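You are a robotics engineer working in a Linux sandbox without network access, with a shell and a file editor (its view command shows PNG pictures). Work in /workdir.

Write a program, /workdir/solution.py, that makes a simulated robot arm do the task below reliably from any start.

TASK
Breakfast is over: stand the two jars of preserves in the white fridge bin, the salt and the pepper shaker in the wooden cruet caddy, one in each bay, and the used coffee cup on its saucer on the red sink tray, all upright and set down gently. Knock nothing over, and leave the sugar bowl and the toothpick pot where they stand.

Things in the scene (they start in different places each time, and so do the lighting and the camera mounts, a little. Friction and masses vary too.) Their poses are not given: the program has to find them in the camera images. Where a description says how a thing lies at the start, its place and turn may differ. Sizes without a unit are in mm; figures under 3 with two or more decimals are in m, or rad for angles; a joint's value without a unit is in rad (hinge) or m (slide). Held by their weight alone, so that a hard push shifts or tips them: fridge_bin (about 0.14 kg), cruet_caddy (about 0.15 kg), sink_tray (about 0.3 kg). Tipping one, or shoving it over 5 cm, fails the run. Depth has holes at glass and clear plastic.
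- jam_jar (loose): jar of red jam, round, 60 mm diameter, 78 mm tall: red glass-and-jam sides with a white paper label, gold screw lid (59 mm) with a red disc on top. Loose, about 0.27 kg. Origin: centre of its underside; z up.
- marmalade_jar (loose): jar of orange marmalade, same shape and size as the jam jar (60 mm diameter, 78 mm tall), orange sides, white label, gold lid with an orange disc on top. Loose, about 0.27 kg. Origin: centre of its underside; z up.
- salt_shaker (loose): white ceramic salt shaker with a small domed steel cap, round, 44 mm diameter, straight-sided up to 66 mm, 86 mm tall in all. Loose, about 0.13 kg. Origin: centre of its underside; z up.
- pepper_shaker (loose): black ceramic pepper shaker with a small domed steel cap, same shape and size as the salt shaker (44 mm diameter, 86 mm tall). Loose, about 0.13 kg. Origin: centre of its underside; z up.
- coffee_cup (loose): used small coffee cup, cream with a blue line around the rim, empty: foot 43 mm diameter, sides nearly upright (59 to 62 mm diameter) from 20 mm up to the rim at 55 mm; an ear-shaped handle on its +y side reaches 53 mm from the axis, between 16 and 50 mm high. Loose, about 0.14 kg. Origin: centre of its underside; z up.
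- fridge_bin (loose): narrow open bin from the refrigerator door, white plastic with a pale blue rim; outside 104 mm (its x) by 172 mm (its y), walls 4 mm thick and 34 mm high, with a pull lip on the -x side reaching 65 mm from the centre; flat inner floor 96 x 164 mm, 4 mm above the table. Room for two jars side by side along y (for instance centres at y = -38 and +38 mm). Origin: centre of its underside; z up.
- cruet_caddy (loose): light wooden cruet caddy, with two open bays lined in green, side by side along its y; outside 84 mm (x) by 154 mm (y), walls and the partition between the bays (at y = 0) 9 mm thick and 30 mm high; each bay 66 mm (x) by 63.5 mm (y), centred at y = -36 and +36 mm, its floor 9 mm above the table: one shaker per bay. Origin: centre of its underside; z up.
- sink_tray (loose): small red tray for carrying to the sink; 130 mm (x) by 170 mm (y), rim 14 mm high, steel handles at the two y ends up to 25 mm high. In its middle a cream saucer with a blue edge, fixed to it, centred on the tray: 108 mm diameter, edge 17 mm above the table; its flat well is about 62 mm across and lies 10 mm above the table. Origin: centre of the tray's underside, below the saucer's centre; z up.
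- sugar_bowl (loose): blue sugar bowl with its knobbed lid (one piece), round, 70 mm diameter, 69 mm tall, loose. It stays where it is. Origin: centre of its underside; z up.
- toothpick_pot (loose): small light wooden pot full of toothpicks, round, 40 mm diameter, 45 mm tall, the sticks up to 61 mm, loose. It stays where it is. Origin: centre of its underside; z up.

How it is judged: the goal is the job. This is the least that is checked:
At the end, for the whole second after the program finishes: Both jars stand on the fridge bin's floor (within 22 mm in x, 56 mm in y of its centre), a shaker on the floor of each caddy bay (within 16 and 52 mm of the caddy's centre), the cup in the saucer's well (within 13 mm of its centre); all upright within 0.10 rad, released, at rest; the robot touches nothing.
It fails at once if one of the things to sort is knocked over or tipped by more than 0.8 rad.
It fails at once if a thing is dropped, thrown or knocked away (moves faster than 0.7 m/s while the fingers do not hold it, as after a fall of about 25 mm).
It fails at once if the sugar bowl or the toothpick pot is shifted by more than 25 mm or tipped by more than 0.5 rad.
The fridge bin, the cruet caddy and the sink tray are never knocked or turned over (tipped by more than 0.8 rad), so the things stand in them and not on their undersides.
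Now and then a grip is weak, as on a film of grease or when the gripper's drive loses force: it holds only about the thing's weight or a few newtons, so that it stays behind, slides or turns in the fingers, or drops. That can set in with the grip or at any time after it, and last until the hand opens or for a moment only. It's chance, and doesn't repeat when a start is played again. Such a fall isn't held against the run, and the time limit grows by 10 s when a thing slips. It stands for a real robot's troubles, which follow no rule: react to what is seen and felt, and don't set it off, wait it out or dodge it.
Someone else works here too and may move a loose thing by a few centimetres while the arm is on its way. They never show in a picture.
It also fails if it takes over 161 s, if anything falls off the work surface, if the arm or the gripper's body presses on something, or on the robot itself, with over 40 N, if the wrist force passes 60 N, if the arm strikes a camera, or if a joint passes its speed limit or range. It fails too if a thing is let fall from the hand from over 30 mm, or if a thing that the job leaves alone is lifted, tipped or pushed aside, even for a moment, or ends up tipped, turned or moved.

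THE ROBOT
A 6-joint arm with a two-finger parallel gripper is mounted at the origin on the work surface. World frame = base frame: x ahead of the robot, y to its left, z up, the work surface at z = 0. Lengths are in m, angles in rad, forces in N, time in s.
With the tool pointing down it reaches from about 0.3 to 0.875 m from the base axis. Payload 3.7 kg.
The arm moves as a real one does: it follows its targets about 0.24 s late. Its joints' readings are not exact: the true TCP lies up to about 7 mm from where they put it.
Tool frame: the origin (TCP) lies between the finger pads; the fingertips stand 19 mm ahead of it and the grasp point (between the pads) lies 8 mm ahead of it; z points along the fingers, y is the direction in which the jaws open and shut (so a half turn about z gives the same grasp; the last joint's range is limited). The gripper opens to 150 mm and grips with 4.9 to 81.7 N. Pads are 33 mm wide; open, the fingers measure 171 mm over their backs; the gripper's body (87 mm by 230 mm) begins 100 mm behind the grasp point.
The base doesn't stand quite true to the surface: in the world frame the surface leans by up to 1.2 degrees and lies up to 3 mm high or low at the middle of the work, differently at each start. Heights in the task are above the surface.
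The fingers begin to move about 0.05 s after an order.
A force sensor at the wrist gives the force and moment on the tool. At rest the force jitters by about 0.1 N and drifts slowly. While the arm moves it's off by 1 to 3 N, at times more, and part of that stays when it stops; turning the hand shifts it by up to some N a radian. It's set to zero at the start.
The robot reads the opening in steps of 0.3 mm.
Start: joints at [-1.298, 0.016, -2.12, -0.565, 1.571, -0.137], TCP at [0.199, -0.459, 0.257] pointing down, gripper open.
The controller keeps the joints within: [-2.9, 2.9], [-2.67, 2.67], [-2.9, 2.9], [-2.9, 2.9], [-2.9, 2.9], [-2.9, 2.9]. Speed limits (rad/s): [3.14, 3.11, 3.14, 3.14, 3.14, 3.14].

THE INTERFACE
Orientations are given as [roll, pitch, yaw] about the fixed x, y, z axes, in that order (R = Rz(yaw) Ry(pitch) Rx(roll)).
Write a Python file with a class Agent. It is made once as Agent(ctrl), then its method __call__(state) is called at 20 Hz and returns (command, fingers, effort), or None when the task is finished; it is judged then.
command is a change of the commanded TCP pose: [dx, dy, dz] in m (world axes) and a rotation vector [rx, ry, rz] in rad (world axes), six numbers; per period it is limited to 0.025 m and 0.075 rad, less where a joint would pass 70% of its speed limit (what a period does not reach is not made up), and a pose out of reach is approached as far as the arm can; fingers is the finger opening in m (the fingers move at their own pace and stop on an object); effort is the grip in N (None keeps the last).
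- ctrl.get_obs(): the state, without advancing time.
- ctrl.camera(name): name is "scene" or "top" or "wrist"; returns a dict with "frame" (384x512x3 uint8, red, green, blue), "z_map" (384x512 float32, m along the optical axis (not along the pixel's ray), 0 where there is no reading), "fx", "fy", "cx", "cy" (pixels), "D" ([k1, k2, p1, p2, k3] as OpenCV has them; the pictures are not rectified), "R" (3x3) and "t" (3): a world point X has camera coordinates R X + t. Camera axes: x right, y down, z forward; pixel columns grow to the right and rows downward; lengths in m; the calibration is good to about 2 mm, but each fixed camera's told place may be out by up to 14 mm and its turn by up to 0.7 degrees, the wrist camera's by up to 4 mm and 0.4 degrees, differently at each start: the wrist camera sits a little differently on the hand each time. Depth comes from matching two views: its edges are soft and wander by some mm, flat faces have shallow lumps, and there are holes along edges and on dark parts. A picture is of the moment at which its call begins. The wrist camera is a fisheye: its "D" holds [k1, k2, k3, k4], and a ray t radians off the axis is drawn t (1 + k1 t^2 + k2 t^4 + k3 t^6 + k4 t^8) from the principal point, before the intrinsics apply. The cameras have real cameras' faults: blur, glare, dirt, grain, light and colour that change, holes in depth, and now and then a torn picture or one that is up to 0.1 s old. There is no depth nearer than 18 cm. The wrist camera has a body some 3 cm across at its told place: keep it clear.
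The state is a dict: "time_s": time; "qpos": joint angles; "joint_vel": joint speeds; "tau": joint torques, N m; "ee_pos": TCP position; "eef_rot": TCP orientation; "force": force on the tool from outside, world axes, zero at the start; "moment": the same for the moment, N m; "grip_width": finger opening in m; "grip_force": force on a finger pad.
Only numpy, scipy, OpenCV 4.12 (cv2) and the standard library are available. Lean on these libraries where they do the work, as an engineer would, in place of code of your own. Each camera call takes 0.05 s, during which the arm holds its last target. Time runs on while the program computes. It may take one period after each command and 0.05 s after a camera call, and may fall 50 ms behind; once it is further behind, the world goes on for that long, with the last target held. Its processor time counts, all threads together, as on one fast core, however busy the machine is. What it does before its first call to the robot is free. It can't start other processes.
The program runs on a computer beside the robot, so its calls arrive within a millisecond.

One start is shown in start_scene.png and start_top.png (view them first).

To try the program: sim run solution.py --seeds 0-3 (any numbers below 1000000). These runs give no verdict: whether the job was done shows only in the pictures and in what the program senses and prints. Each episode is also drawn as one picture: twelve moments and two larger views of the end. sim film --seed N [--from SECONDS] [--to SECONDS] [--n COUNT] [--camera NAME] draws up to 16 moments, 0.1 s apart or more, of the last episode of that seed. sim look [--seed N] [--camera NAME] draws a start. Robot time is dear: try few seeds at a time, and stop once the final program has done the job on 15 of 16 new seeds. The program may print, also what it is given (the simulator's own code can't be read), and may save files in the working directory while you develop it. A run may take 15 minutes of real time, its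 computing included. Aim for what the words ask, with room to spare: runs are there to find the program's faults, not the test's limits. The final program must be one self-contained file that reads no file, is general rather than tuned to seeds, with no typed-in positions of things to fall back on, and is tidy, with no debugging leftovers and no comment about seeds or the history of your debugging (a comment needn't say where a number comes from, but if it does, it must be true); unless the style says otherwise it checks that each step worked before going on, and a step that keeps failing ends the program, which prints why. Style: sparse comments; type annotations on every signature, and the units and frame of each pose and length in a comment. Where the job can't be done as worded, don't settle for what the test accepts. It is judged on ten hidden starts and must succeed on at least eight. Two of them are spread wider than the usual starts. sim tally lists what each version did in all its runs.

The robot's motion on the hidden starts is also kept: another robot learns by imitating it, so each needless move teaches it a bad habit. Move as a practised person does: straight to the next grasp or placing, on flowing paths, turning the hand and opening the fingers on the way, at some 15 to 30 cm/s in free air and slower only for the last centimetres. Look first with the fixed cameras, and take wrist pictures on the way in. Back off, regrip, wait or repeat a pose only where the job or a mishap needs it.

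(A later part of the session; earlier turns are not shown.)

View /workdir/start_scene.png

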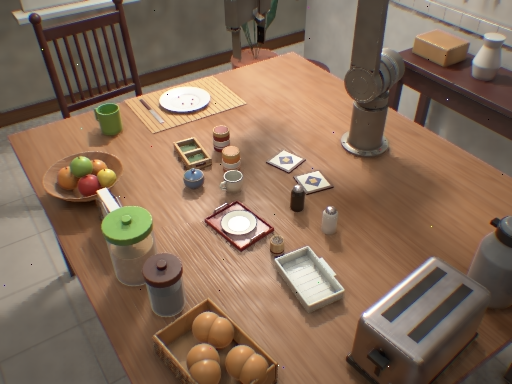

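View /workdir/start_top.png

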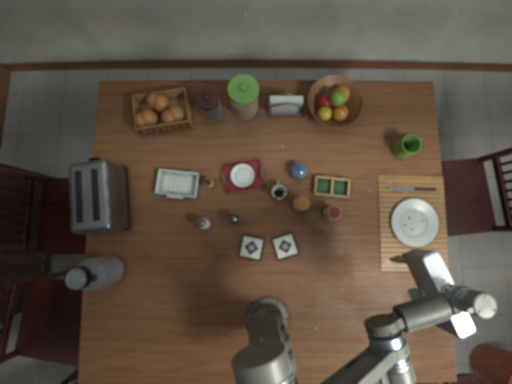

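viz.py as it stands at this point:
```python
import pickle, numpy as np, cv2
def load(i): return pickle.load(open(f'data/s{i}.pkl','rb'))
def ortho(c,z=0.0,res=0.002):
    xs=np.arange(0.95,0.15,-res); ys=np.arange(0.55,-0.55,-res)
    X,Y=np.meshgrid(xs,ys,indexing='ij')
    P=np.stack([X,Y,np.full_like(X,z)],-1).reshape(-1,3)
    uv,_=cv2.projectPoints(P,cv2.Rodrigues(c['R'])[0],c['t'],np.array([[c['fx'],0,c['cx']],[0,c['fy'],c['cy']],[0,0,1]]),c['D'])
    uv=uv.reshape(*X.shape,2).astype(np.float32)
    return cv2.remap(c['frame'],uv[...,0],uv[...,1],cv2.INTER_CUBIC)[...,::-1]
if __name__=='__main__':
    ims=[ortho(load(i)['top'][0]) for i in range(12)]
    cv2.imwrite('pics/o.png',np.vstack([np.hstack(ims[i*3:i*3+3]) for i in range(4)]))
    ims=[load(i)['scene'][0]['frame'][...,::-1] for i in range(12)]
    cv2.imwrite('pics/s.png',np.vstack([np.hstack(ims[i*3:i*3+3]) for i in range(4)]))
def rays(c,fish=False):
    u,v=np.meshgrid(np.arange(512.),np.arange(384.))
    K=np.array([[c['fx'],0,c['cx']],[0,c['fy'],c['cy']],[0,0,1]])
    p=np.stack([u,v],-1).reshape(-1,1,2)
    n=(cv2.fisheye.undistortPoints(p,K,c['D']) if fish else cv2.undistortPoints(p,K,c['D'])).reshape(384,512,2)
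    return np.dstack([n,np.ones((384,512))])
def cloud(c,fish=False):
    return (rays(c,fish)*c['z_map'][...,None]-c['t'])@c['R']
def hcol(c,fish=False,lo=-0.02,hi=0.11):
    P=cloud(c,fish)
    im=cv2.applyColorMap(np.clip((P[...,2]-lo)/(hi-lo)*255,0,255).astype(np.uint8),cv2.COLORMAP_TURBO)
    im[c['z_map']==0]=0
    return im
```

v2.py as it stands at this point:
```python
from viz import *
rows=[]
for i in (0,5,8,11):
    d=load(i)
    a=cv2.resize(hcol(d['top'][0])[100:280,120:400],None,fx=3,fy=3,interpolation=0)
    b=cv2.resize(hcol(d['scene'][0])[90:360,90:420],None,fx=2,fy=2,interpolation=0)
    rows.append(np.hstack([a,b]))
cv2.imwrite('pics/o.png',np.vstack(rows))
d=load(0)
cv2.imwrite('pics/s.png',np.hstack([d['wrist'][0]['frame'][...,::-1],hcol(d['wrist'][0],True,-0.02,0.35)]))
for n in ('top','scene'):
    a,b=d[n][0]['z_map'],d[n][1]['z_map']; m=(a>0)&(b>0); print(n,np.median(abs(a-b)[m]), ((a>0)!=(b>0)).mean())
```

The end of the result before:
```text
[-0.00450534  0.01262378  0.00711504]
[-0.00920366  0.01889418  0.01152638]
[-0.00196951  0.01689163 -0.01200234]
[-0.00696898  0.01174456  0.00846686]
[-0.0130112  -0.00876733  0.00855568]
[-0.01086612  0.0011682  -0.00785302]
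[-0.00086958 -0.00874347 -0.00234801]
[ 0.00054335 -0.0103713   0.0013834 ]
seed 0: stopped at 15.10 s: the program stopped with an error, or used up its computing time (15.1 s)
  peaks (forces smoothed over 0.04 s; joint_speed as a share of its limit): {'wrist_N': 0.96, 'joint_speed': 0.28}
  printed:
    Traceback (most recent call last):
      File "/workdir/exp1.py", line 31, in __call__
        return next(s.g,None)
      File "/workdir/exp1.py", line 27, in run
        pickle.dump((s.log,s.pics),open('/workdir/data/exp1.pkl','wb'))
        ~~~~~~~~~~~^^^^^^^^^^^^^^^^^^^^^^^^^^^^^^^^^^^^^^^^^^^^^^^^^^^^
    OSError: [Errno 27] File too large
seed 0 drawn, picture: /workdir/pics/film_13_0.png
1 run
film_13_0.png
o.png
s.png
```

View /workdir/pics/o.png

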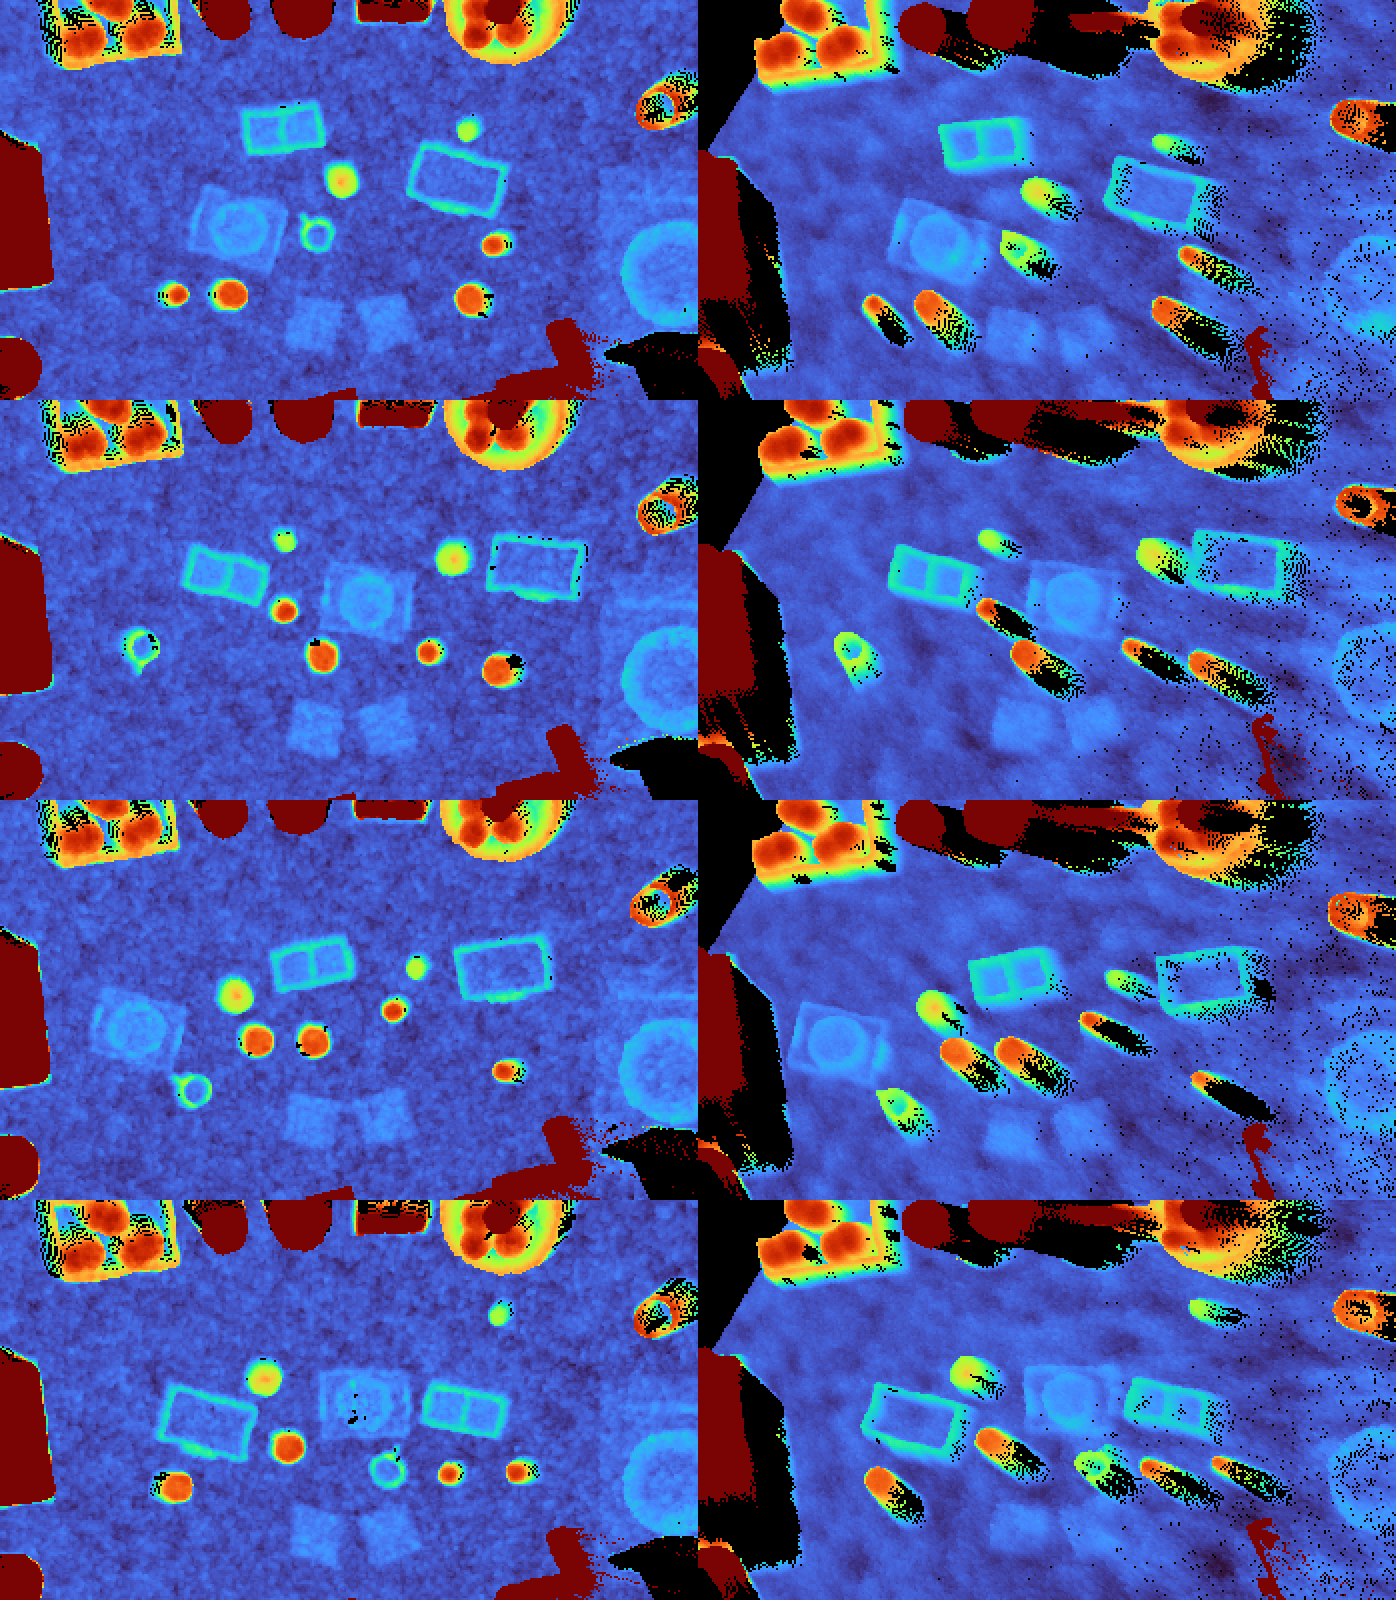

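```bash
cd /workdir; rm data/exp1.pkl; mkdir -p data/e1; sed -i "s#pickle.dump((s.log.*#pickle.dump(s.log,open('/workdir/data/e1/log.pkl','wb')); [pickle.dump(p,open('/workdir/data/e1/%03d.pkl'%i,'wb')) for i,p in enumerate(s.pics)]#" exp1.py; sim run exp1.py --seeds 0; ls data/e1 | wc -l; df -h .
cat > v4.py <<'E'
from viz import *
import glob
ps=[pickle.load(open(f,'rb')) for f in sorted(glob.glob('data/e1/0*.pkl'))][:-1]
sel=np.linspace(5,len(ps)-1,10).astype(int); print(sel)
ims=[np.hstack([ps[i][1]['frame'][...,::-1],hcol(ps[i][1],True)]) for i in sel]
cv2.imwrite('pics/o.png',np.vstack([np.hstack(ims[i*2:i*2+2]) for i in range(5)]))
from scipy.spatial.transform import Rotation as Ro
for o,c in ps[::2]:
    Rt=Ro.from_euler('xyz',o['eef_rot']).as_matrix(); C=-c['R'].T@c['t']
    P=cloud(c,True)[c['z_map']>0.3]; P=P[abs(P[:,2])<0.02]
    print(round(o['time_s'],2),o['ee_pos'].round(3),(Rt.T@(C-o['ee_pos'])).round(4),np.median(P[:,2]).round(4), o['force'].round(2))
log=pickle.load(open('data/e1/log.pkl','rb'))
for st,p,t in log[:50]: print(round(st['time_s'],3),round(t,3),st['ee_pos'].round(4),p.round(4),st['grip_width'])
E
python3 v4.py
```

View /workdir/pics/o.png

View /workdir/pics/film_13_0.png

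```text
seed 0: ran (16.4 s)
  peaks (forces smoothed over 0.04 s; joint_speed as a share of its limit): {'wrist_N': 0.96, 'joint_speed': 0.28}
seed 0 drawn, picture: /workdir/pics/film_14_0.png
1 run
59
Filesystem      Size  Used Avail Use% Mounted on
/dev/vda        252G  2.1G   80G   3% /
[ 5 10 16 22 27 33 39 44 50 56]
0.15 [ 0.199 -0.458  0.257] [ 0.0783  0.0019 -0.1872] -0.0018 [-0.12  0.07 -0.06]
0.65 [ 0.228 -0.434  0.252] [ 0.0783  0.0019 -0.1872] -0.0018 [-0.95  1.18  0.16]
1.15 [ 0.31  -0.365  0.238] [ 0.0783  0.0019 -0.1872] -0.002 [0.3  0.06 0.13]
1.65 [ 0.407 -0.281  0.219] [ 0.0783  0.0019 -0.1872] -0.0018 [-0.31  1.08  1.75]
2.15 [ 0.481 -0.216  0.204] [ 0.0783  0.0019 -0.1872] -0.001 [-1.2   1.03 -0.7 ]
2.65 [ 0.497 -0.213  0.194] [ 0.0783  0.0019 -0.1872] -0.0013 [-0.13  0.56  0.73]
3.15 [ 0.477 -0.28   0.145] [ 0.0783  0.0019 -0.1872] -0.0023 [-0.95 -0.24 -0.59]
3.65 [ 0.471 -0.3    0.131] [ 0.0783  0.0019 -0.1872] -0.0022 [-1.69 -0.03 -0.2 ]
4.15 [ 0.47 -0.3   0.13] [ 0.0783  0.0019 -0.1872] -0.0022 [-1.68  0.11 -0.03]
4.65 [ 0.483 -0.291  0.131] [ 0.0783  0.0019 -0.1872] -0.0021 [-1.33 -0.74 -0.61]
5.15 [ 0.558 -0.237  0.138] [ 0.0783  0.0019 -0.1872] -0.0014 [-4.38 -1.36 -2.08]
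5.65 [ 0.579 -0.221  0.14 ] [ 0.0783  0.0019 -0.1872] -0.0014 [-2.55 -0.78  0.2 ]
6.15 [ 0.58 -0.22  0.14] [ 0.0783  0.0019 -0.1872] -0.0013 [-2.19 -0.93 -0.12]
6.65 [ 0.577 -0.209  0.139] [ 0.0783  0.0019 -0.1872] -0.0009 [-1.22 -1.9  -0.24]
7.15 [ 0.55  -0.121  0.137] [ 0.0783  0.0019 -0.1872] 0.001 [-1.17  0.02  2.29]
7.65 [0.512 0.001 0.133] [ 0.0783  0.0019 -0.1872] 0.0017 [-4.16 -2.18 -0.48]
8.15 [0.491 0.066 0.13 ] [ 0.0783  0.0019 -0.1872] 0.0021 [-3.37 -1.97 -0.05]
8.65 [0.49 0.07 0.13] [ 0.0783  0.0019 -0.1872] 0.0022 [-2.6  -2.35 -0.16]
9.3 [0.504 0.074 0.132] [ 0.0783  0.0019 -0.1872] 0.0019 [-3.68 -2.62 -0.86]
9.8 [0.608 0.103 0.136] [ 0.0783  0.0019 -0.1872] 0.0024 [-3.05 -1.06  0.44]
10.3 [0.694 0.128 0.14 ] [ 0.0783  0.0019 -0.1872] 0.0019 [-1.78 -1.25  0.45]
10.8 [0.7  0.13 0.14] [ 0.0783  0.0019 -0.1872] 0.0018 [-2.49 -1.    0.  ]
11.45 [0.687 0.136 0.139] [ 0.0783  0.0019 -0.1872] 0.0024 [-1.66 -2.01 -1.42]
11.95 [0.593 0.182 0.14 ] [ 0.0783  0.0019 -0.1872] 0.0045 [ 0.45 -2.14 -0.65]
12.5 [0.498 0.227 0.14 ] [ 0.0783  0.0019 -0.1872] 0.0052 [-2.94  0.28 -0.16]
13.0 [0.49 0.23 0.14] [ 0.0783  0.0019 -0.1872] 0.0055 [-2.07 -1.05 -0.01]
13.65 [0.476 0.232 0.139] [ 0.0783  0.0019 -0.1872] 0.0059 [-2.3  -1.03 -0.29]
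14.3 [0.373 0.249 0.131] [ 0.0783  0.0019 -0.1872] 0.0063 [-2.72 -0.26  0.15]
14.8 [0.365 0.25  0.13 ] [ 0.0783  0.0019 -0.1872] 0.0062 [-2.3  -0.97  0.02]
0.0 0.05 [ 0.1992 -0.4584  0.2573] [ 0.1996 -0.458   0.2572 -1.1605] 0.149894
0.05 0.1 [ 0.1992 -0.4584  0.2573] [ 0.201  -0.4569  0.2569 -1.1589] 0.149894
0.1 0.15 [ 0.1992 -0.4584  0.2573] [ 0.2031 -0.4551  0.2565 -1.1563] 0.149894
0.15 0.25 [ 0.1992 -0.4584  0.2574] [ 0.2097 -0.4494  0.2553 -1.1484] 0.149894
0.25 0.3 [ 0.2001 -0.458   0.2577] [ 0.2141 -0.4456  0.2544 -1.1431] 0.149894
0.3 0.35 [ 0.2012 -0.4573  0.2576] [ 0.2192 -0.4413  0.2535 -1.137 ] 0.149894
0.35 0.4 [ 0.203  -0.4558  0.2573] [ 0.2248 -0.4364  0.2524 -1.1302] 0.149894
0.4 0.5 [ 0.2057 -0.4534  0.2566] [ 0.2379 -0.4252  0.2499 -1.1145] 0.149894
0.5 0.55 [ 0.2131 -0.4468  0.2549] [ 0.2452 -0.4189  0.2485 -1.1058] 0.149894
0.55 0.6 [ 0.2171 -0.4434  0.2541] [ 0.253  -0.4122  0.247  -1.0965] 0.149894
0.6 0.65 [ 0.2222 -0.4393  0.2533] [ 0.2612 -0.4052  0.2455 -1.0866] 0.149894
0.65 0.75 [ 0.2282 -0.4342  0.2522] [ 0.2786 -0.3902  0.2421 -1.0657] 0.149894
0.75 0.8 [ 0.2418 -0.4226  0.2495] [ 0.2878 -0.3823  0.2404 -1.0546] 0.149894
0.8 0.85 [ 0.2484 -0.417   0.2482] [ 0.2973 -0.3742  0.2386 -1.0433] 0.149894
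0.85 0.9 [ 0.2559 -0.4107  0.2469] [ 0.3069 -0.3659  0.2368 -1.0317] 0.149894
0.9 1.0 [ 0.2644 -0.4037  0.2454] [ 0.3257 -0.3497  0.2332 -1.0079] 0.149894
1.0 1.05 [ 0.2823 -0.3883  0.242 ] [ 0.3368 -0.3402  0.2311 -0.9958] 0.149894
1.05 1.1 [ 0.2905 -0.3812  0.2408] [ 0.347  -0.3315  0.2291 -0.9837] 0.149894
1.1 1.15 [ 0.2996 -0.3737  0.2396] [ 0.3571 -0.3228  0.2272 -0.9715] 0.149894
1.15 1.25 [ 0.3096 -0.3654  0.238 ] [ 0.3759 -0.3067  0.2236 -0.9473] 0.149894
1.25 1.3 [ 0.3298 -0.348   0.2341] [ 0.3871 -0.297   0.2215 -0.9354] 0.149894
1.3 1.35 [ 0.3389 -0.34    0.2323] [ 0.3969 -0.2886  0.2196 -0.9237] 0.149894
1.35 1.4 [ 0.3485 -0.3319  0.2306] [ 0.4065 -0.2804  0.2178 -0.9122] 0.149894
1.4 1.5 [ 0.3587 -0.3231  0.2286] [ 0.4249 -0.2645  0.2143 -0.8902] 0.149894
1.5 1.55 [ 0.3788 -0.3049  0.2239] [ 0.4336 -0.257   0.2126 -0.8797] 0.149894
1.55 1.6 [ 0.3877 -0.2969  0.222 ] [ 0.442  -0.2498  0.211  -0.8696] 0.149894
1.6 1.65 [ 0.397  -0.2889  0.2204] [ 0.45   -0.243   0.2095 -0.86  ] 0.149894
1.65 1.75 [ 0.4068 -0.2806  0.2186] [ 0.4646 -0.2304  0.2067 -0.8425] 0.149894
1.75 1.8 [ 0.4254 -0.2645  0.2151] [ 0.4712 -0.2248  0.2055 -0.8346] 0.149894
1.8 1.85 [ 0.4333 -0.2574  0.2134] [ 0.4771 -0.2196  0.2044 -0.8274] 0.149894
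1.85 1.9 [ 0.4412 -0.2505  0.212 ] [ 0.4825 -0.215   0.2033 -0.821 ] 0.149894
1.9 2.0 [ 0.4492 -0.2436  0.2105] [ 0.4913 -0.2075  0.2017 -0.8104] 0.149894
2.0 2.05 [ 0.4638 -0.2308  0.2077] [ 0.4947 -0.2046  0.201  -0.8064] 0.149894
2.05 2.1 [ 0.4697 -0.2256  0.2064] [ 0.4972 -0.2024  0.2005 -0.8033] 0.149894
2.1 2.15 [ 0.4753 -0.2208  0.2053] [ 0.499  -0.2009  0.2002 -0.8012] 0.149894
2.15 2.25 [ 0.4806 -0.2164  0.2044] [ 0.5 -0.2  0.2 -0.8] 0.149894
2.25 2.3 [ 0.4893 -0.2093  0.2026] [ 0.4997 -0.2009  0.1994 -0.7973] 0.149894
2.3 2.35 [ 0.4923 -0.2067  0.2018] [ 0.499  -0.2034  0.1976 -0.7897] 0.149894
2.35 2.4 [ 0.4945 -0.2048  0.2013] [ 0.4978 -0.2074  0.1948 -0.7778] 0.14601999999999998
2.4 2.5 [ 0.4962 -0.2037  0.2008] [ 0.4943 -0.2189  0.1868 -0.7434] 0.13916599999999998
2.5 2.55 [ 0.4978 -0.2039  0.1993] [ 0.4922 -0.2259  0.1819 -0.7222] 0.12218
2.55 2.6 [ 0.4982 -0.2051  0.1983] [ 0.4899 -0.2336  0.1765 -0.6992] 0.11353799999999999
2.6 2.65 [ 0.4982 -0.2081  0.1966] [ 0.4875 -0.2417  0.1708 -0.6749] 0.105194
2.65 2.75 [ 0.4974 -0.2125  0.1937] [ 0.4825 -0.2583  0.1592 -0.6251] 0.10191599999999999
2.75 2.8 [ 0.4941 -0.2238  0.1852] [ 0.4801 -0.2664  0.1535 -0.6008] 0.100128
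2.8 2.85 [ 0.4923 -0.2296  0.1807] [ 0.4778 -0.2741  0.1481 -0.5778] 0.100128
2.85 2.9 [ 0.4905 -0.2366  0.1761] [ 0.4757 -0.2811  0.1432 -0.5566] 0.100128
2.9 3.0 [ 0.4884 -0.2444  0.1708] [ 0.4722 -0.2926  0.1352 -0.5222] 0.100128
3.0 3.05 [ 0.4834 -0.2601  0.1593] [ 0.471  -0.2966  0.1324 -0.5103] 0.100128
3.05 3.1 [ 0.4811 -0.2669  0.1542] [ 0.4703 -0.2991  0.1306 -0.5027] 0.100128
```

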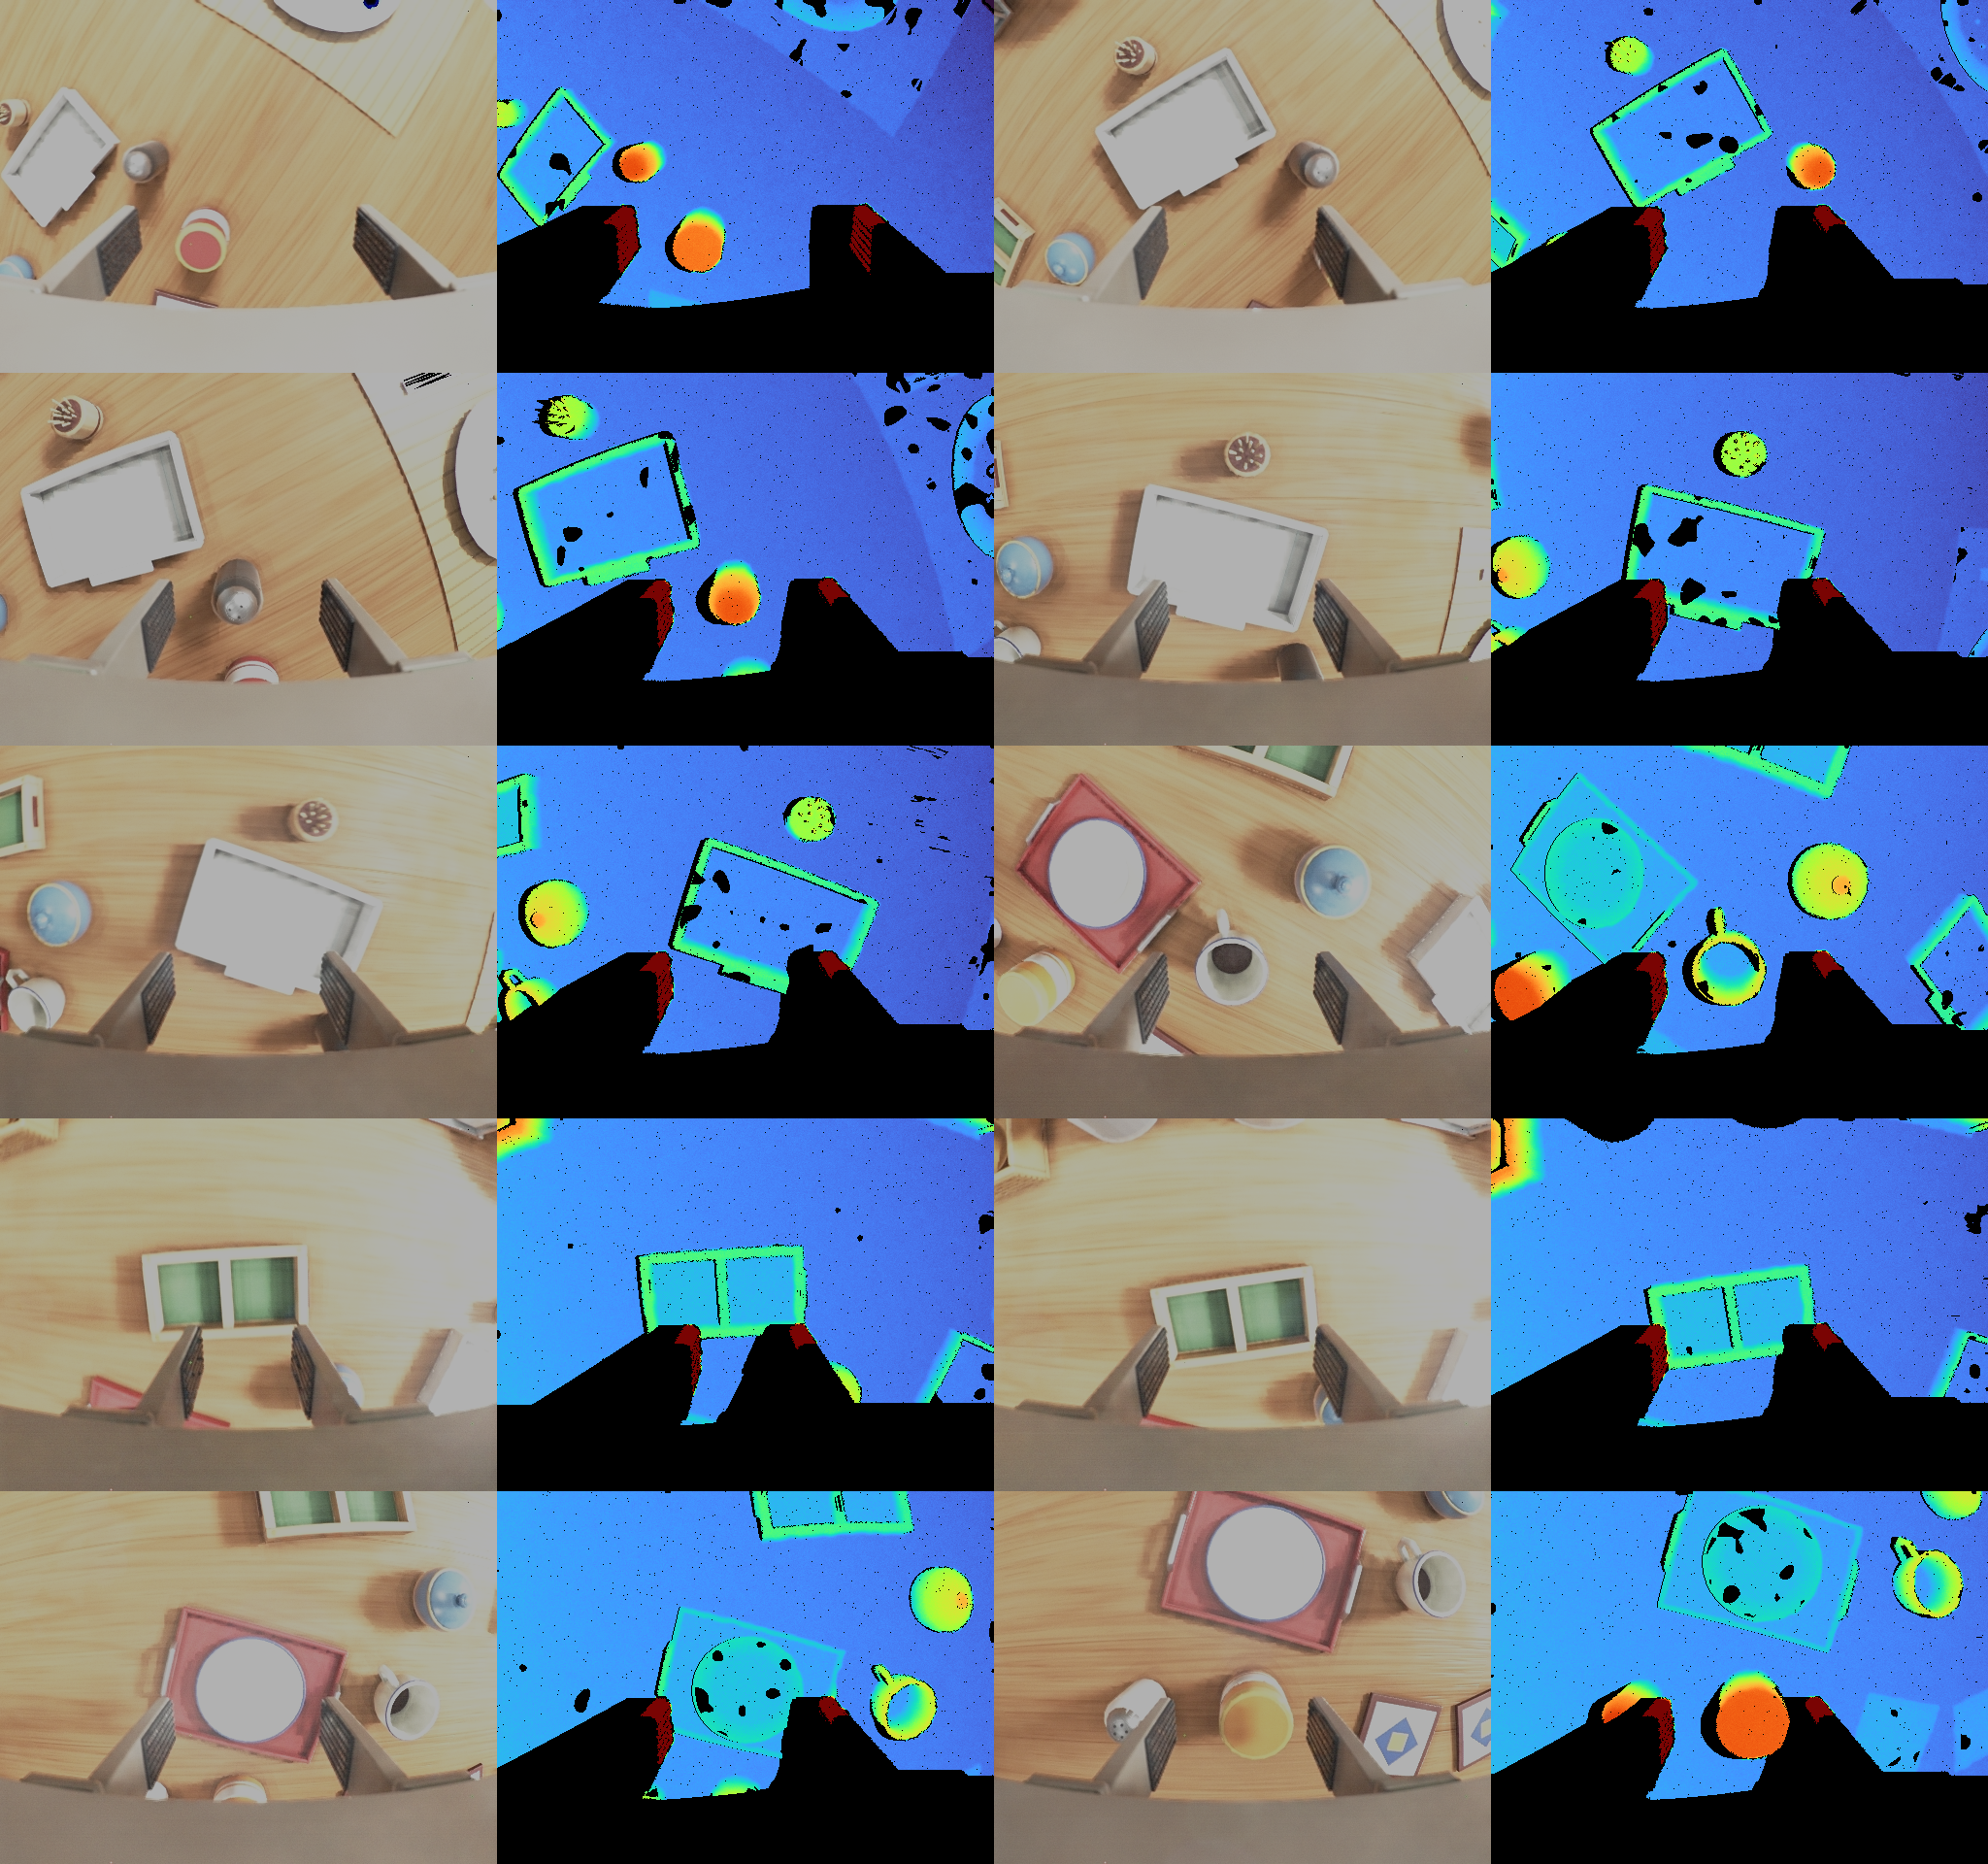

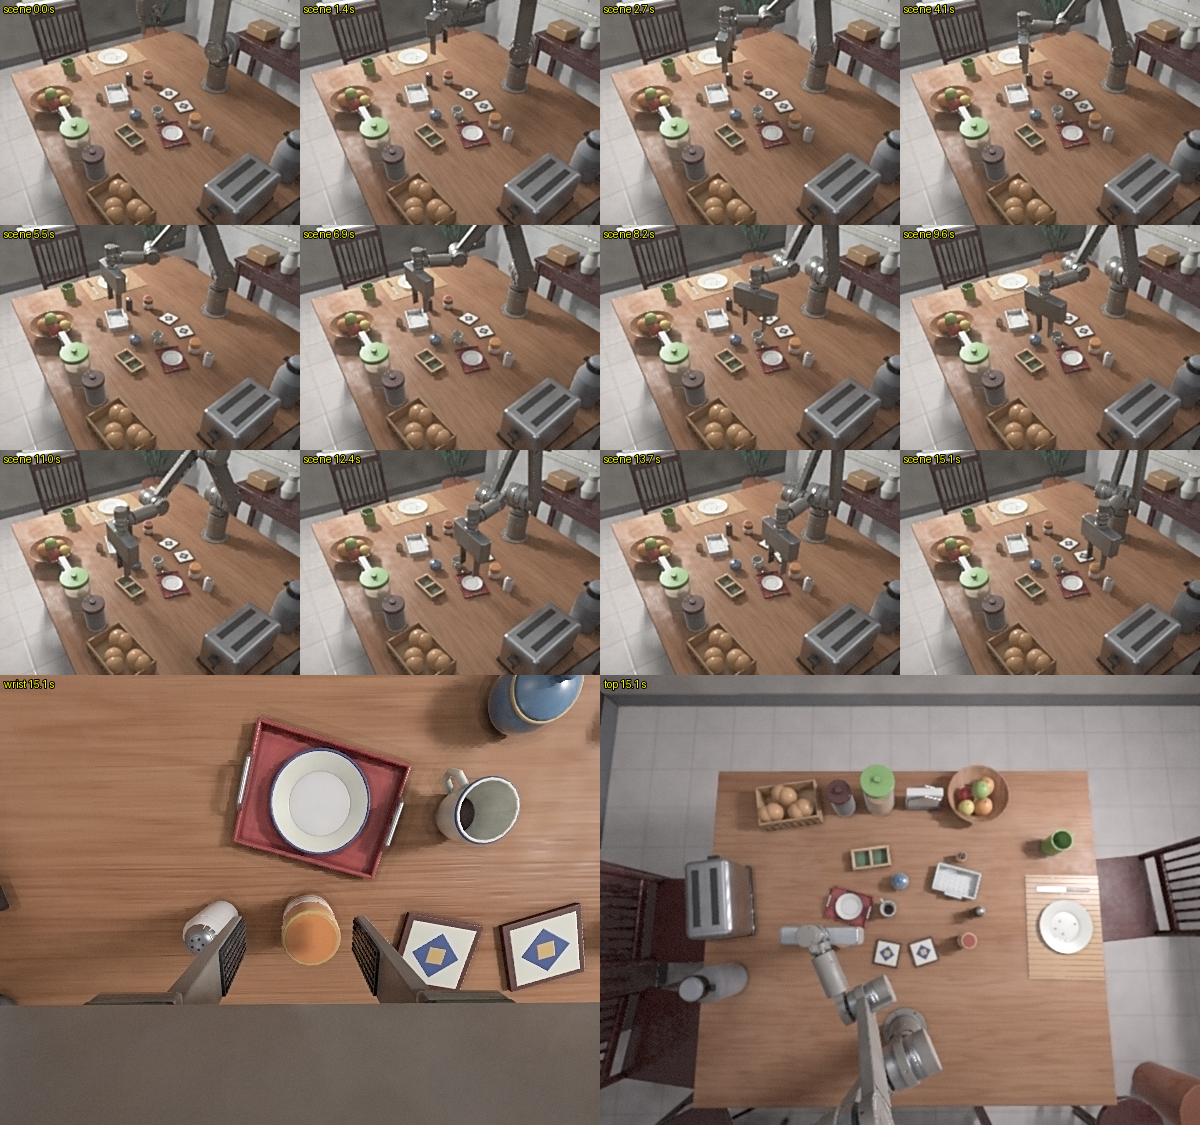

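```bash
cd /workdir; cat > v5.py <<'E'
from viz import *
import glob
from scipy.spatial.transform import Rotation as Ro
ps=[pickle.load(open(f,'rb')) for f in sorted(glob.glob('data/e1/0*.pkl'))][:-1]
def lev(c):
    P=cloud(c,True)[c['z_map']>0]; Q=P[abs(P[:,2])<0.015][::7]
    A=np.c_[Q[:,:2],np.ones(len(Q))]; k=np.ones(len(Q),bool)
    for tol in (0.005,0.003,0.002,0.0015):
        pl=np.linalg.lstsq(A[k],Q[k,2],rcond=None)[0]; k=abs(A@pl-Q[:,2])<tol
    print(pl.round(4),k.mean())
    P[:,2]-=P[:,:2]@pl[:2]+pl[2]; return P
def plot(a,b,xr,yr,s=4000):
    im=np.full((int((yr[1]-yr[0])*s),int((xr[1]-xr[0])*s),3),255,np.uint8)
    for g in np.arange(-0.2,0.2,0.01):
        cv2.line(im,(int((g-xr[0])*s),0),(int((g-xr[0])*s),2000),(0,0,255) if abs(g)<1e-6 else (220,220,220))
        cv2.line(im,(0,int((yr[1]-g)*s)),(2000,int((yr[1]-g)*s)),(0,0,255) if abs(g)<1e-6 else (220,220,220))
    i=((yr[1]-b)*s).astype(int); j=((a-xr[0])*s).astype(int); k=(i>=0)&(i<im.shape[0])&(j>=0)&(j<im.shape[1])
    im[i[k],j[k]]=0; return im
out=[]
for fi,xy,r,hm in ((16,(0.47,-0.31),.04,.06),(33,(0.49,0.07),.045,.03),(33,(0.595,0.015),.05,.03),(22,(0.69,-0.235),.04,.03),(56,(0.365,0.25),.04,.06),(50,(0.495,0.23),.055,.011)):
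    P=lev(ps[fi][1]); c=np.array(xy)
    for _ in range(4):
        k=(np.linalg.norm(P[:,:2]-c,axis=1)<r)&(P[:,2]>hm)&(P[:,2]<0.1); c=cv2.minEnclosingCircle(P[k,:2].astype(np.float32)*1000)[0]; c=np.array(c)/1000
    d=P[:,:2]-c; k=np.linalg.norm(d,axis=1)<0.07
    out.append(plot(np.linalg.norm(d[k],axis=1)*np.sign(d[k,0]),P[k,2],(-.07,.07),(-.01,.1)))
for fi in (0,16,39):
    o,c=ps[fi]; P=cloud(c,True)[(c['z_map']>0)&(c['z_map']<0.235)]; T=(P-o['ee_pos'])@Ro.from_euler('xyz',o['eef_rot']).as_matrix()
    print(o['grip_width'])
    out.append(plot(T[:,1],-T[:,2],(-.0933,.0934),(-.04,.1067),3000)[:440,:560])
    out.append(plot(T[:,1],T[:,0],(-.0933,.0934),(-.04,.1067),3000)[:440,:560])
out=[cv2.resize(o,(560,440)) for o in out]
cv2.imwrite('pics/o.png',np.vstack([np.hstack(out[i*3:i*3+3]) for i in range(4)]))
E
python3 v5.py
```

View /workdir/pics/o.png

```text
[0.0004 0.0196 0.0042] 0.6396476819615545
[-0.0089  0.0196  0.0056] 0.7660649333153712
[-0.0089  0.0196  0.0056] 0.7660649333153712
[-0.0043  0.0222  0.0063] 0.7923895442979413
[-0.0074  0.0194  0.0027] 0.7395057128663686
[-0.007  0.02   0.003] 0.8119246479302566
0.149894
0.100128
0.05989799999999999
```

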